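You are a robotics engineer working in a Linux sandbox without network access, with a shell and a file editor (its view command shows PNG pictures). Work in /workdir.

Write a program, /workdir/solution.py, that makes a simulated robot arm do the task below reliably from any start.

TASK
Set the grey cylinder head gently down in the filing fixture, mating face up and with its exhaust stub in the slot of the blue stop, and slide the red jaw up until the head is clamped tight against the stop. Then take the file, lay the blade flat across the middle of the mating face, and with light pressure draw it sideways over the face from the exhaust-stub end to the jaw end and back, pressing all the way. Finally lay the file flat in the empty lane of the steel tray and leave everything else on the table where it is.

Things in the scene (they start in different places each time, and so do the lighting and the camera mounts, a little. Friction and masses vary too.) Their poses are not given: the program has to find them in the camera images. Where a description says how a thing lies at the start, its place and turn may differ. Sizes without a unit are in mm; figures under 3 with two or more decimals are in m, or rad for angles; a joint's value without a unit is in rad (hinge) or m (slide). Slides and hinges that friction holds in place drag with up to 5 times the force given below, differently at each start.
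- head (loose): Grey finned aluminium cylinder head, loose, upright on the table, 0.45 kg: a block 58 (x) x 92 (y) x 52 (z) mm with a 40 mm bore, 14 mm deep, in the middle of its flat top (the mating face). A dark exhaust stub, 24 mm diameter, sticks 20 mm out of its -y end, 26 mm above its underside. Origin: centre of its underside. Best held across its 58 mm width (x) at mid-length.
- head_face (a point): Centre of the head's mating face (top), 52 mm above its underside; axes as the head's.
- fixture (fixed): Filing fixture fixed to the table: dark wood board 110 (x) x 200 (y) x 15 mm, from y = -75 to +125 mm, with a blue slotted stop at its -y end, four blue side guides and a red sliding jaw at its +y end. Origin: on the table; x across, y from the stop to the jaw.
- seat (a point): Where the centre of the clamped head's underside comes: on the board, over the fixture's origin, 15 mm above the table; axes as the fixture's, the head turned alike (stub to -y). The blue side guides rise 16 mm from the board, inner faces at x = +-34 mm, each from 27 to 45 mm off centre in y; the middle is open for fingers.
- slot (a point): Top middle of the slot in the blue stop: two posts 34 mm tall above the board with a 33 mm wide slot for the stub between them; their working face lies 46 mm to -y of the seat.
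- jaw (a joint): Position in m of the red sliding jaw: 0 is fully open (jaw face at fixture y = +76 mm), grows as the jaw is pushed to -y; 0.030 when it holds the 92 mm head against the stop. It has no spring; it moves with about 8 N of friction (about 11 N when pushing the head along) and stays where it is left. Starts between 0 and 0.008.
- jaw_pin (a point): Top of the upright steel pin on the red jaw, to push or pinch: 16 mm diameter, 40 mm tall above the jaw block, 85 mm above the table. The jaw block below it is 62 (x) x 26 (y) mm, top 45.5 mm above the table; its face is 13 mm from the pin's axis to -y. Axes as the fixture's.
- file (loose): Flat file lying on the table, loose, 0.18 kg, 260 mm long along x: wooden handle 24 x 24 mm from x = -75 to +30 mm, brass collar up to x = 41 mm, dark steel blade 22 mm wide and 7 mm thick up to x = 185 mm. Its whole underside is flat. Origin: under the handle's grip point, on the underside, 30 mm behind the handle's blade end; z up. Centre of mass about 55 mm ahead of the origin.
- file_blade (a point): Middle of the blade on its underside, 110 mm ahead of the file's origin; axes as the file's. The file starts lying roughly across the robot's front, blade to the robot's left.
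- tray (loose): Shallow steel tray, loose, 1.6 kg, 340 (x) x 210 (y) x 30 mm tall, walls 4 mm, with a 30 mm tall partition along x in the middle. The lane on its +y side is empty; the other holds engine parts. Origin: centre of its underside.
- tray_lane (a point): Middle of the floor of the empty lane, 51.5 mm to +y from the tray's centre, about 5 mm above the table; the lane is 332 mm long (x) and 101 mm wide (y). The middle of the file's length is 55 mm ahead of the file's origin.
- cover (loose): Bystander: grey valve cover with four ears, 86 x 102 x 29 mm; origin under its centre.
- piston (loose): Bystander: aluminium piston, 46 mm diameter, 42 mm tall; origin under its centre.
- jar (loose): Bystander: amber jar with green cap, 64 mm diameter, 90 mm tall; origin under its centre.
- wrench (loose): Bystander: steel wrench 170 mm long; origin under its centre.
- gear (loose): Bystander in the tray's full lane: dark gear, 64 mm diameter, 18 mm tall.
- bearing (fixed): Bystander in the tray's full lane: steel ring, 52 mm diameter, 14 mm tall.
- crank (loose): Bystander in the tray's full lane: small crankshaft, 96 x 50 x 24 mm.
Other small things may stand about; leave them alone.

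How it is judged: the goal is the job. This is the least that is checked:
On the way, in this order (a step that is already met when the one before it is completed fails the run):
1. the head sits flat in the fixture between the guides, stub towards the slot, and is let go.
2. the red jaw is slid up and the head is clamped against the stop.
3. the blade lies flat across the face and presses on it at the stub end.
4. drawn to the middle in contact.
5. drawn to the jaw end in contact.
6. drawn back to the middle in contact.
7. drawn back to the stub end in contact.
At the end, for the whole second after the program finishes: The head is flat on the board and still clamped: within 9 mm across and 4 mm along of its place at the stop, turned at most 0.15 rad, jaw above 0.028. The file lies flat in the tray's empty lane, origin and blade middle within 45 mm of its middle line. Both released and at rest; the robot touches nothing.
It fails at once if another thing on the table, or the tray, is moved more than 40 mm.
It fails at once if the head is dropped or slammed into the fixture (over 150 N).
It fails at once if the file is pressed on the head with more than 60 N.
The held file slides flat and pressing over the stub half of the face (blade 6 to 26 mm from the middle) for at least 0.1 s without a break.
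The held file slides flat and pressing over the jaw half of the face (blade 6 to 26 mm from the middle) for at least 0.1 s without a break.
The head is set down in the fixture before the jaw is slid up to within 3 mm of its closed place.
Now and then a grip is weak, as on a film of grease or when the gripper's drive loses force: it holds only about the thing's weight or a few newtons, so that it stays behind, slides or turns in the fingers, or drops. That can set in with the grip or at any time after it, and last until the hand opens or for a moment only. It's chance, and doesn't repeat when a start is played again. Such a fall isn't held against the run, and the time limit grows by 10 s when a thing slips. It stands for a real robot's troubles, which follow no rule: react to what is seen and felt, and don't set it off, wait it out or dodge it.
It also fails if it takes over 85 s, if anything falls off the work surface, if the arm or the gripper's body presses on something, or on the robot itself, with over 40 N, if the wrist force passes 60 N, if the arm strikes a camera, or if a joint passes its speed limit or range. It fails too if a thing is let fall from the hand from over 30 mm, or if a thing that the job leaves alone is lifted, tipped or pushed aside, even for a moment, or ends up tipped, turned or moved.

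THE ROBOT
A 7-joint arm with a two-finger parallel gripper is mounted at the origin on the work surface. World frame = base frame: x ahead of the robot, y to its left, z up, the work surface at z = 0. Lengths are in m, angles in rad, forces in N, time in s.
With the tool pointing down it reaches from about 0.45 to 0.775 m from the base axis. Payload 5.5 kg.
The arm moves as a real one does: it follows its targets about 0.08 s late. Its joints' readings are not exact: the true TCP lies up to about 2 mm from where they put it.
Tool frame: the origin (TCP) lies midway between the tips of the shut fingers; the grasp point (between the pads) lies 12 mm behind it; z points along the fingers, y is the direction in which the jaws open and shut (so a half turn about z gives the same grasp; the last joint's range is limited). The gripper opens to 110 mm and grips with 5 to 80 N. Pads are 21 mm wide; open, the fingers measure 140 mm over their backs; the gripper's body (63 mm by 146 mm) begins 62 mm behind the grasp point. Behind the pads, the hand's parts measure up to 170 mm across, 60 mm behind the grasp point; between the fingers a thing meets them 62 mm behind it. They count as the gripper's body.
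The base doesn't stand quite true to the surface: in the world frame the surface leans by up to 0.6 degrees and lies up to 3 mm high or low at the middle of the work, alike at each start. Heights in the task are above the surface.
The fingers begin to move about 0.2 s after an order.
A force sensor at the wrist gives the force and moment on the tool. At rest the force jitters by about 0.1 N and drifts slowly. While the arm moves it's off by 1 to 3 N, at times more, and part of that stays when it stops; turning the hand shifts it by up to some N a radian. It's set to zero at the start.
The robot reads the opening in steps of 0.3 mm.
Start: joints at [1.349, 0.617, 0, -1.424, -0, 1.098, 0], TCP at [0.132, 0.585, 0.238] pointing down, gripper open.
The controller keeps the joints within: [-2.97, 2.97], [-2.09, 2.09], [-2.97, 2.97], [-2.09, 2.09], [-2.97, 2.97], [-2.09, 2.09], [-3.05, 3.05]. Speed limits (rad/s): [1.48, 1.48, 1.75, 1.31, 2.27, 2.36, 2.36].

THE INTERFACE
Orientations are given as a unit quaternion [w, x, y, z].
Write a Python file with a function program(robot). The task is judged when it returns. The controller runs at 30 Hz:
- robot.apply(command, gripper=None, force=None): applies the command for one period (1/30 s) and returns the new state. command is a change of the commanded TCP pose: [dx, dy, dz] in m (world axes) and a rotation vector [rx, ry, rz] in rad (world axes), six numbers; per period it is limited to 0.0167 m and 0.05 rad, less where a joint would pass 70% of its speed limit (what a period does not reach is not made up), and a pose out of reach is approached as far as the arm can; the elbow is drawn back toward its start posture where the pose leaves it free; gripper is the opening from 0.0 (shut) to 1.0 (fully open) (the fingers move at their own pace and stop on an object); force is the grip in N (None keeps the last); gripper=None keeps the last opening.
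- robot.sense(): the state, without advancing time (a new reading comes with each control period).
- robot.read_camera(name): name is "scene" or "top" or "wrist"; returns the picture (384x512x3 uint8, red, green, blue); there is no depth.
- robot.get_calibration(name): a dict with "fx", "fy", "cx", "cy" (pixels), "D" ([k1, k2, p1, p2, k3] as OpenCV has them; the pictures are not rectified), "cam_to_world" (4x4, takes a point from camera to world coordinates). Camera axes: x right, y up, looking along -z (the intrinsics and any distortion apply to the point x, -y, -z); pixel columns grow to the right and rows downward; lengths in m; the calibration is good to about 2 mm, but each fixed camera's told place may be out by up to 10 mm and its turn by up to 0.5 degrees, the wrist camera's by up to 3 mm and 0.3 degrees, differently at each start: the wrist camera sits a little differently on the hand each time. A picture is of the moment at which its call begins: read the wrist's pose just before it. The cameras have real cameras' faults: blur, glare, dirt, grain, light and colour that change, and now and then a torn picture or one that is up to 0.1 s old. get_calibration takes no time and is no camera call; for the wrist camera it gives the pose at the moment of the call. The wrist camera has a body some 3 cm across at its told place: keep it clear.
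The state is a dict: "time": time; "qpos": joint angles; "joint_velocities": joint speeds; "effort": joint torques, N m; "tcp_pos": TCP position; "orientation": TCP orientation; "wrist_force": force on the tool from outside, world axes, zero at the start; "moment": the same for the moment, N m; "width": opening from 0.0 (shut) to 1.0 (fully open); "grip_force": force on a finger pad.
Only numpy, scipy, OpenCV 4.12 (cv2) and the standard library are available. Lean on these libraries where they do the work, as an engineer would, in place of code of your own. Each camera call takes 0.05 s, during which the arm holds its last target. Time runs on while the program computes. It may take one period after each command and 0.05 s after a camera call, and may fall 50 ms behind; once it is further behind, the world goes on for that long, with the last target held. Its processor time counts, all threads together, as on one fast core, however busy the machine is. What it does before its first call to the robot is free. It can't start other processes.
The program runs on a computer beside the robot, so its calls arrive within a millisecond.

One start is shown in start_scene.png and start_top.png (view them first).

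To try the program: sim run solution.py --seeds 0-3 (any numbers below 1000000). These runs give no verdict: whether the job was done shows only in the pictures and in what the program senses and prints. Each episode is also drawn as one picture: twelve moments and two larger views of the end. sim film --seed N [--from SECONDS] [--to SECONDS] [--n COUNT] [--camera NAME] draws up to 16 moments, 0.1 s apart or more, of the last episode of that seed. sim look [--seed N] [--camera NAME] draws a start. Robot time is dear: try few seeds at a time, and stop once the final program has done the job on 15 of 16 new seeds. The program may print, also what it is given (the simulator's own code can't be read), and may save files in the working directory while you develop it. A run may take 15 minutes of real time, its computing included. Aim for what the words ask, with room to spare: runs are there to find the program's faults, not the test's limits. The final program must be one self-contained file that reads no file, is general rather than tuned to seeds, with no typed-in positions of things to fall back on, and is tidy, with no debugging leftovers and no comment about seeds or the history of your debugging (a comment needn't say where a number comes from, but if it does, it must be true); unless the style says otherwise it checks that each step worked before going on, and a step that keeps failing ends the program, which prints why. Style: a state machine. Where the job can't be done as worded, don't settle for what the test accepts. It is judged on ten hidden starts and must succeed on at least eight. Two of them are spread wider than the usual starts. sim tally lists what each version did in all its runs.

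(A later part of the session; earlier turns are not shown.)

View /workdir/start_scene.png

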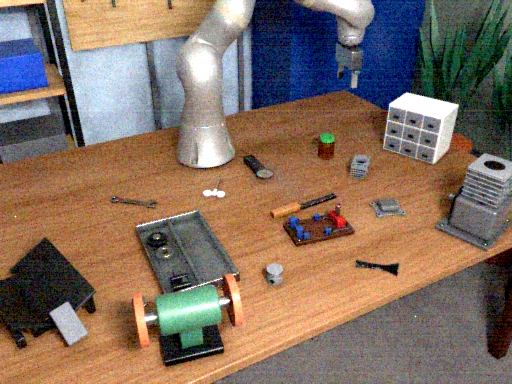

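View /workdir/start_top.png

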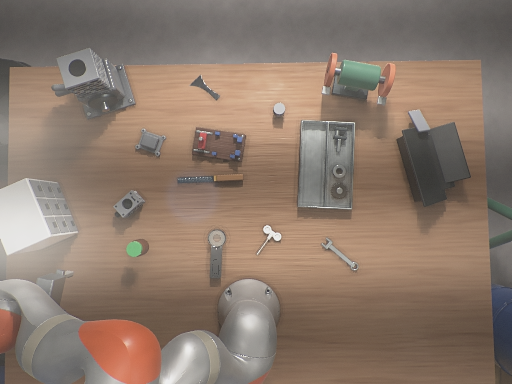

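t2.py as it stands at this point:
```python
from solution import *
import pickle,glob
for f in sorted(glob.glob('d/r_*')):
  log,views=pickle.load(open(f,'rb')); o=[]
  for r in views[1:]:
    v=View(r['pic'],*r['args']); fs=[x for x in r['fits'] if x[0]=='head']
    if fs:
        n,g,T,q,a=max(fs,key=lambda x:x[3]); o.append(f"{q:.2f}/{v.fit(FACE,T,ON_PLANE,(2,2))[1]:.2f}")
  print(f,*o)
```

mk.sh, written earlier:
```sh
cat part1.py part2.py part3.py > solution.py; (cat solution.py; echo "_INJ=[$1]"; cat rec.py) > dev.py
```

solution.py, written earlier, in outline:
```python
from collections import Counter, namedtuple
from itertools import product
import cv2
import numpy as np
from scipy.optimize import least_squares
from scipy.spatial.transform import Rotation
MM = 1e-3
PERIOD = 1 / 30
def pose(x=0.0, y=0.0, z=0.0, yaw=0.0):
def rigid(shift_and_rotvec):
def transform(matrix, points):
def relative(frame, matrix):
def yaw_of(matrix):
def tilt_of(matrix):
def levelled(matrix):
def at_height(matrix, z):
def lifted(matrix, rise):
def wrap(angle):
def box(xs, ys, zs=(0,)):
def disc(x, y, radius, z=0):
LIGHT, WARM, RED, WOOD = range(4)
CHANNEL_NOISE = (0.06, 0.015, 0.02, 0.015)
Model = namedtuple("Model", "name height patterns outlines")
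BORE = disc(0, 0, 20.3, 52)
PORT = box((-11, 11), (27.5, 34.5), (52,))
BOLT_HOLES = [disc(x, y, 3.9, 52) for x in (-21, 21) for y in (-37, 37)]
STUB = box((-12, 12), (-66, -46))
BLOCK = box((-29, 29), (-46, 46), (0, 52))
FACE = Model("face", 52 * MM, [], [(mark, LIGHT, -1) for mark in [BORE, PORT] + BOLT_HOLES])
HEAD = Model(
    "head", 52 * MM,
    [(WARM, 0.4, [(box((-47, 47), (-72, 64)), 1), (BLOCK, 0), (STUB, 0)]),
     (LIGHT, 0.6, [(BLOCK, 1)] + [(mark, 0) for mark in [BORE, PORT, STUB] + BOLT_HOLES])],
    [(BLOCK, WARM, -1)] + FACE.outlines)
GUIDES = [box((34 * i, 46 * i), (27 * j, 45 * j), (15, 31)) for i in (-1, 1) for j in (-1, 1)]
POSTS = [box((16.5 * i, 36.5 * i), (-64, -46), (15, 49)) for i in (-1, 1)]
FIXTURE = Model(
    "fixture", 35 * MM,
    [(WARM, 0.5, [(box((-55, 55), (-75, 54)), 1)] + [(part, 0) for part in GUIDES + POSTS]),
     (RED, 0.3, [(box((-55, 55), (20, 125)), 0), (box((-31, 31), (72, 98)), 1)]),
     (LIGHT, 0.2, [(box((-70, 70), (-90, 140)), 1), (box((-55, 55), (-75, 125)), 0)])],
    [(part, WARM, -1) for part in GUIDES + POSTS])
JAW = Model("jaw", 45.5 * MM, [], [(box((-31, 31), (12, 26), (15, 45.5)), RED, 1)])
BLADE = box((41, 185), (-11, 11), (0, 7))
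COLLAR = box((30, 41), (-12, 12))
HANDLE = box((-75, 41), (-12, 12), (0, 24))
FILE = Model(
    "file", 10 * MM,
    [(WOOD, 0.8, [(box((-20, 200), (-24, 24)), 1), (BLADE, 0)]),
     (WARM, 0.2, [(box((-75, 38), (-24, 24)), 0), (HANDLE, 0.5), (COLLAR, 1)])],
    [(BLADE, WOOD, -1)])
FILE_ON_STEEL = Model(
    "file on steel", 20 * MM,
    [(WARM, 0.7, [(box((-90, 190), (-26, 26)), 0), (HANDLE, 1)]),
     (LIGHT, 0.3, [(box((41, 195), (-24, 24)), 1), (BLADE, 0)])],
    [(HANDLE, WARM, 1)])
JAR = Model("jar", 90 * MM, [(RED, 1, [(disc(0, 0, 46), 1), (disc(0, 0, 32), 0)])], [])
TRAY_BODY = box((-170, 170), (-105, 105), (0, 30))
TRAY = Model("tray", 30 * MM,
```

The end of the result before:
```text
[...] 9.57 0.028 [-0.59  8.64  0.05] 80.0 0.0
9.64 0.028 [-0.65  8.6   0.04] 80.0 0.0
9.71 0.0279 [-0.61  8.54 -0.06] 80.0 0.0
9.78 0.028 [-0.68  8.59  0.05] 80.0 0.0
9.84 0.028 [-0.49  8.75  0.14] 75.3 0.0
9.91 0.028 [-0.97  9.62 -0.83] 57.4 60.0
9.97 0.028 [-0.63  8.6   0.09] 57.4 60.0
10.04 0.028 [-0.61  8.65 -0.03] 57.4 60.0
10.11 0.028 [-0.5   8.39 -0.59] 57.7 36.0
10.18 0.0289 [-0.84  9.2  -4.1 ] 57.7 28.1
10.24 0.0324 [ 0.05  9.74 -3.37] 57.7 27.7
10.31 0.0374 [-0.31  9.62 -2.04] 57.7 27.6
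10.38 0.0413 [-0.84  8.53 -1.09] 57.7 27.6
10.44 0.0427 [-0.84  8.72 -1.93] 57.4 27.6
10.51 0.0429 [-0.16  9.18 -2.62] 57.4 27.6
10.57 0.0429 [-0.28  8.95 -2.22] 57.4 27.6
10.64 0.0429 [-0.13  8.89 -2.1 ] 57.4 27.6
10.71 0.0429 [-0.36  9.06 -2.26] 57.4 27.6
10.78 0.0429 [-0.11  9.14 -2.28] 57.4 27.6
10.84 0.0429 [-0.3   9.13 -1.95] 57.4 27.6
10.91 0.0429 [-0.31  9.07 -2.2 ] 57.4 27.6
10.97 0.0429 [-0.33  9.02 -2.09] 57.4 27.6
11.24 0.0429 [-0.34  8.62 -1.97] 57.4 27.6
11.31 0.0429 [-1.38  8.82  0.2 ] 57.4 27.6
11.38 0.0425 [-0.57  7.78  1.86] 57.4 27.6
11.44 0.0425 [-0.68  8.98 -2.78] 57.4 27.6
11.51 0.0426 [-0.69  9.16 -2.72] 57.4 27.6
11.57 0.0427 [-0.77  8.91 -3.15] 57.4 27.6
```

```bash
cd /workdir; sh mk.sh "('draw_file',9.5,1,.4)"; sim run dev.py --seeds 10; python3 show.py $(ls -t d/r_* | head -1)
```

View /workdir/m.png

```text
seed 10: ran (81.22 s, 1.32 s of it while the program computed)
  peaks (forces smoothed over 0.04 s; joint_speed as a share of its limit): {'wrist_N': 31.94, 'joint_speed': 0.7}
  printed:
    d/r_1799218857_408145.pkl
    INJECT 45.98 1 0.4
    46.1 s, draw_file: the blade did not keep pressing
    46.7 s, rest_file_on_face: the file slipped out of the hand
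    60.3 s, draw_file: the blade met no resistance
    Job done.
    survey@0.0 [0.75] [1.00] [0.92] [0.83] [0.88] measure_fixture@0.0 [0.69] find_head@4.7 [0.79] pick_head@7.8 seat_head@11.3 check_seat@19.3 clamp@20.4 check_clamp@25.1 find_file@26.3 [0.82] pick_file@30.9 draw_file@36.5 rest_file_on_face@46.1 find_file@46.7 [0.42] [0.56] [0.58] pick_file@50.5 draw_file@55.1 rest_file_on_face@60.3 find_file@62.1 [0.52] pick_file@63.6 draw_file@66.4 stow_file@73.4 check_file@78.2 [0.77]
    fixt:0.97 tray:1.00 head:0.96 file:0.86 fixt:0.66 head:0.90 face:0.93 head:0.89 face:0.99 head:0.77 face:0.90 head:0.68 face:0.93 head:0.68 head:0.78 face:0.95 head:0.75 jaw:0.40 file:0.92 file:0.24 file:0.47 file:0.49 file:0.41 tray:0.87 file:0.96
seed 10 drawn, picture: /workdir/pics/film_15_10.png
1 run
```

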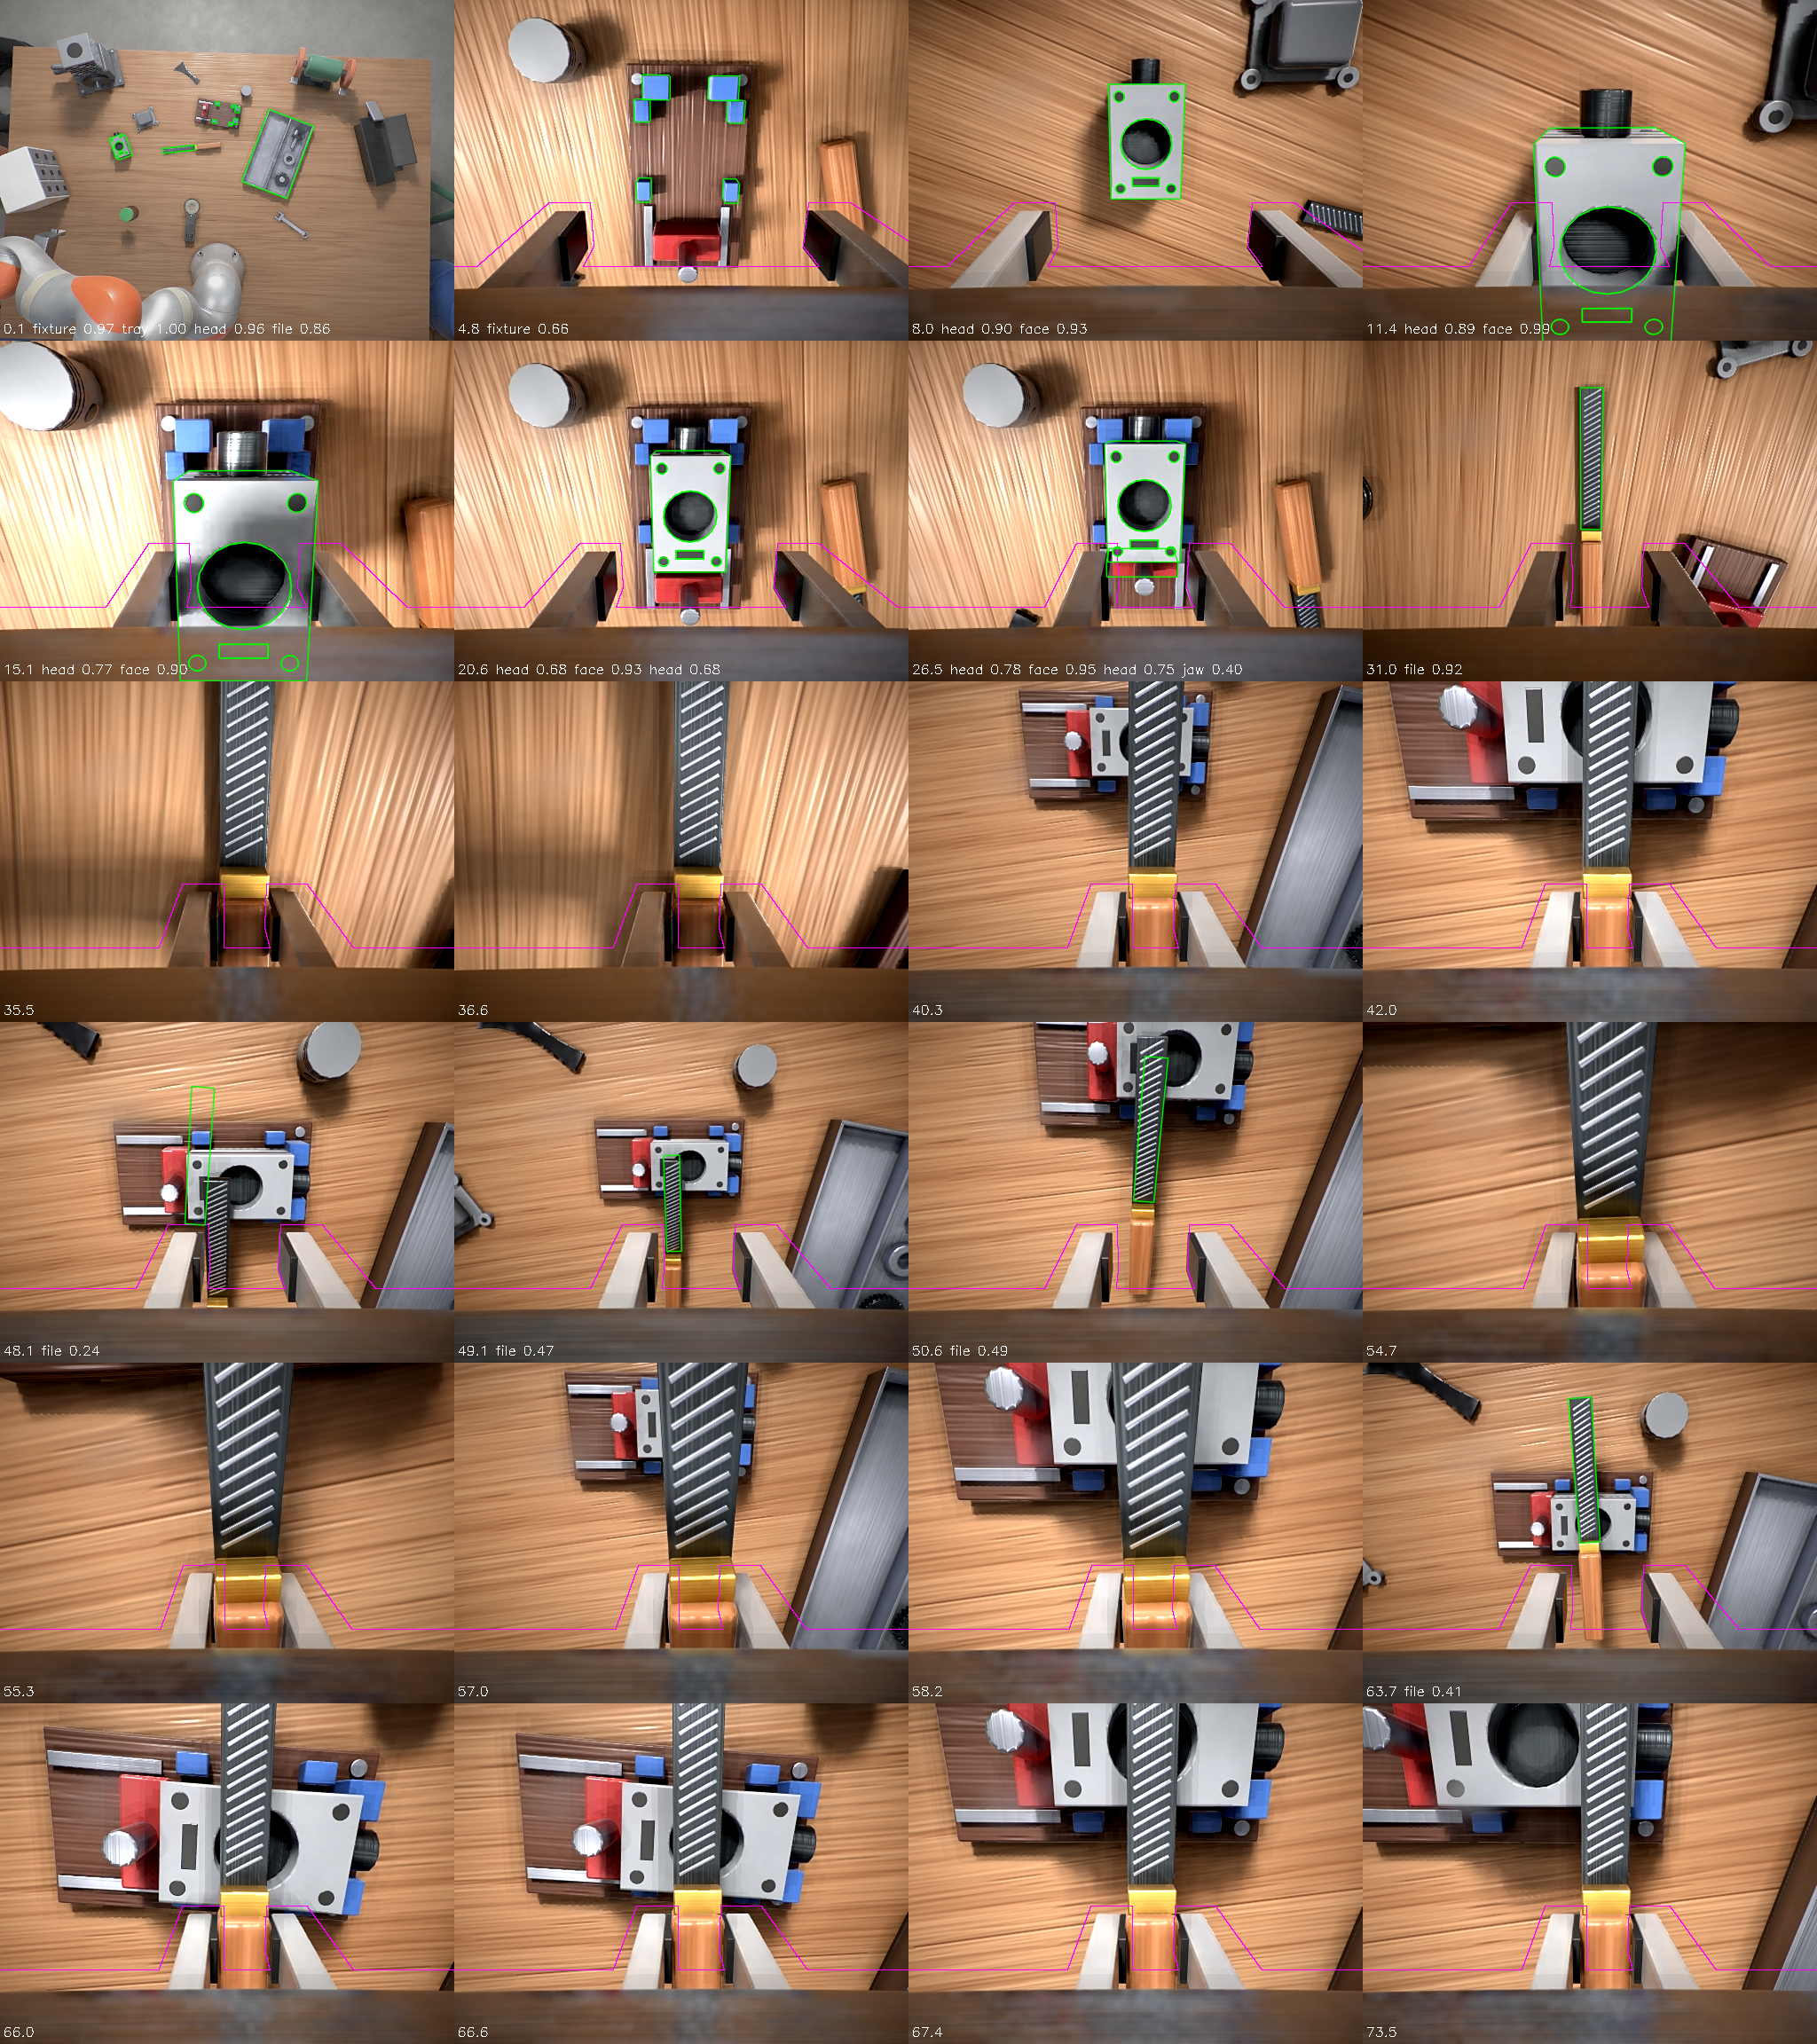

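```bash
cd /workdir; cat > t2.py <<'E'
from solution import *
import pickle,glob
np.set_printoptions(precision=2,suppress=True,linewidth=200)
M2=FILE._replace(outlines=[(BLADE,WOOD,-1),(HANDLE,WARM,1)])
M3=FILE._replace(outlines=[(BLADE,WOOD,-1),(BLADE,4,-1),(HANDLE,WARM,1)])
import solution; solution.CHANNEL_NOISE+=(0.06,)
for f in sorted(glob.glob('d/r_*'))[-5:]:
  log,views=pickle.load(open(f,'rb'))
  for r in views[1:]:
    v=View(r['pic'],*r['args']); v.channels.append(cv2.morphologyEx(v.channels[0],cv2.MORPH_OPEN,np.ones((7,7))))
    for n,g,T,q,a in r['fits']:
      if n=='file' and g[2,3]<.03:
        print(f,round(r['t'],1))
        for M in (FILE,M2,M3):
          o=[]
          for p in (-.24,-.12,0,.12,.24,.36,.48):
            rise=max(.116*np.sin(p),-.144*np.sin(p))
            G=v.raised(T@pose(.041),0,rise)@rigid([0,0,0,0,-p,0])@pose(-.041)
            o.append(v.fit(M,G,ON_PLANE,(12,7,4,2,2))[1])
          print('   ',np.array(o))
E
python3 t2.py
```

```text
d/r_1799218537_366012.pkl 52.8
    [0.67 0.9  1.   0.64 0.43 0.25 0.41]
    [0.57 0.56 0.76 0.57 0.39 0.41 0.44]
    [0.52 0.57 0.65 0.54 0.51 0.47 0.46]
d/r_1799218661_401273.pkl 34.3
    [0.54 0.72 0.9  0.44 0.47 0.45 0.5 ]
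    [0.39 0.59 0.66 0.51 0.44 0.33 0.35]
    [0.47 0.53 0.62 0.47 0.46 0.44 0.42]
d/r_1799218738_383851.pkl 27.9
    [0.61 0.74 0.86 0.64 0.38 0.3  0.53]
    [0.6  0.61 0.71 0.6  0.53 0.29 0.49]
    [0.45 0.45 0.63 0.46 0.39 0.5  0.34]
d/r_1799218738_383851.pkl 38.5
    [0.22 0.27 0.29 0.3  0.29 0.23 0.2 ]
    [0.22 0.25 0.18 0.23 0.17 0.23 0.21]
    [0.18 0.24 0.22 0.19 0.21 0.25 0.2 ]
d/r_1799218738_383851.pkl 39.9
    [0.6  0.61 0.59 0.62 0.52 0.31 0.51]
    [0.61 0.52 0.51 0.62 0.5  0.5  0.28]
    [0.36 0.47 0.56 0.4  0.38 0.46 0.29]
d/r_1799218738_383851.pkl 41.8
    [0.49 0.61 0.62 0.51 0.49 0.47 0.5 ]
    [0.54 0.55 0.6  0.53 0.48 0.56 0.53]
    [0.46 0.55 0.72 0.5  0.42 0.43 0.43]
d/r_1799218857_408145.pkl 31.0
    [0.67 0.86 0.92 0.59 0.37 0.42 0.44]
    [0.56 0.59 0.8  0.5  0.43 0.39 0.44]
    [0.47 0.55 0.69 0.49 0.47 0.48 0.39]
d/r_1799218857_408145.pkl 48.1
    [0.18 0.26 0.24 0.24 0.33 0.3  0.32]
    [0.19 0.19 0.24 0.21 0.32 0.29 0.29]
    [0.12 0.14 0.17 0.14 0.16 0.15 0.16]
d/r_1799218857_408145.pkl 49.1
    [0.53 0.49 0.59 0.63 0.57 0.61 0.37]
    [0.59 0.49 0.54 0.51 0.59 0.59 0.45]
    [0.45 0.43 0.47 0.45 0.53 0.48 0.39]
d/r_1799218857_408145.pkl 50.6
    [0.43 0.53 0.48 0.47 0.56 0.59 0.44]
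    [0.49 0.48 0.55 0.46 0.65 0.57 0.44]
    [0.37 0.37 0.37 0.37 0.52 0.43 0.37]
```

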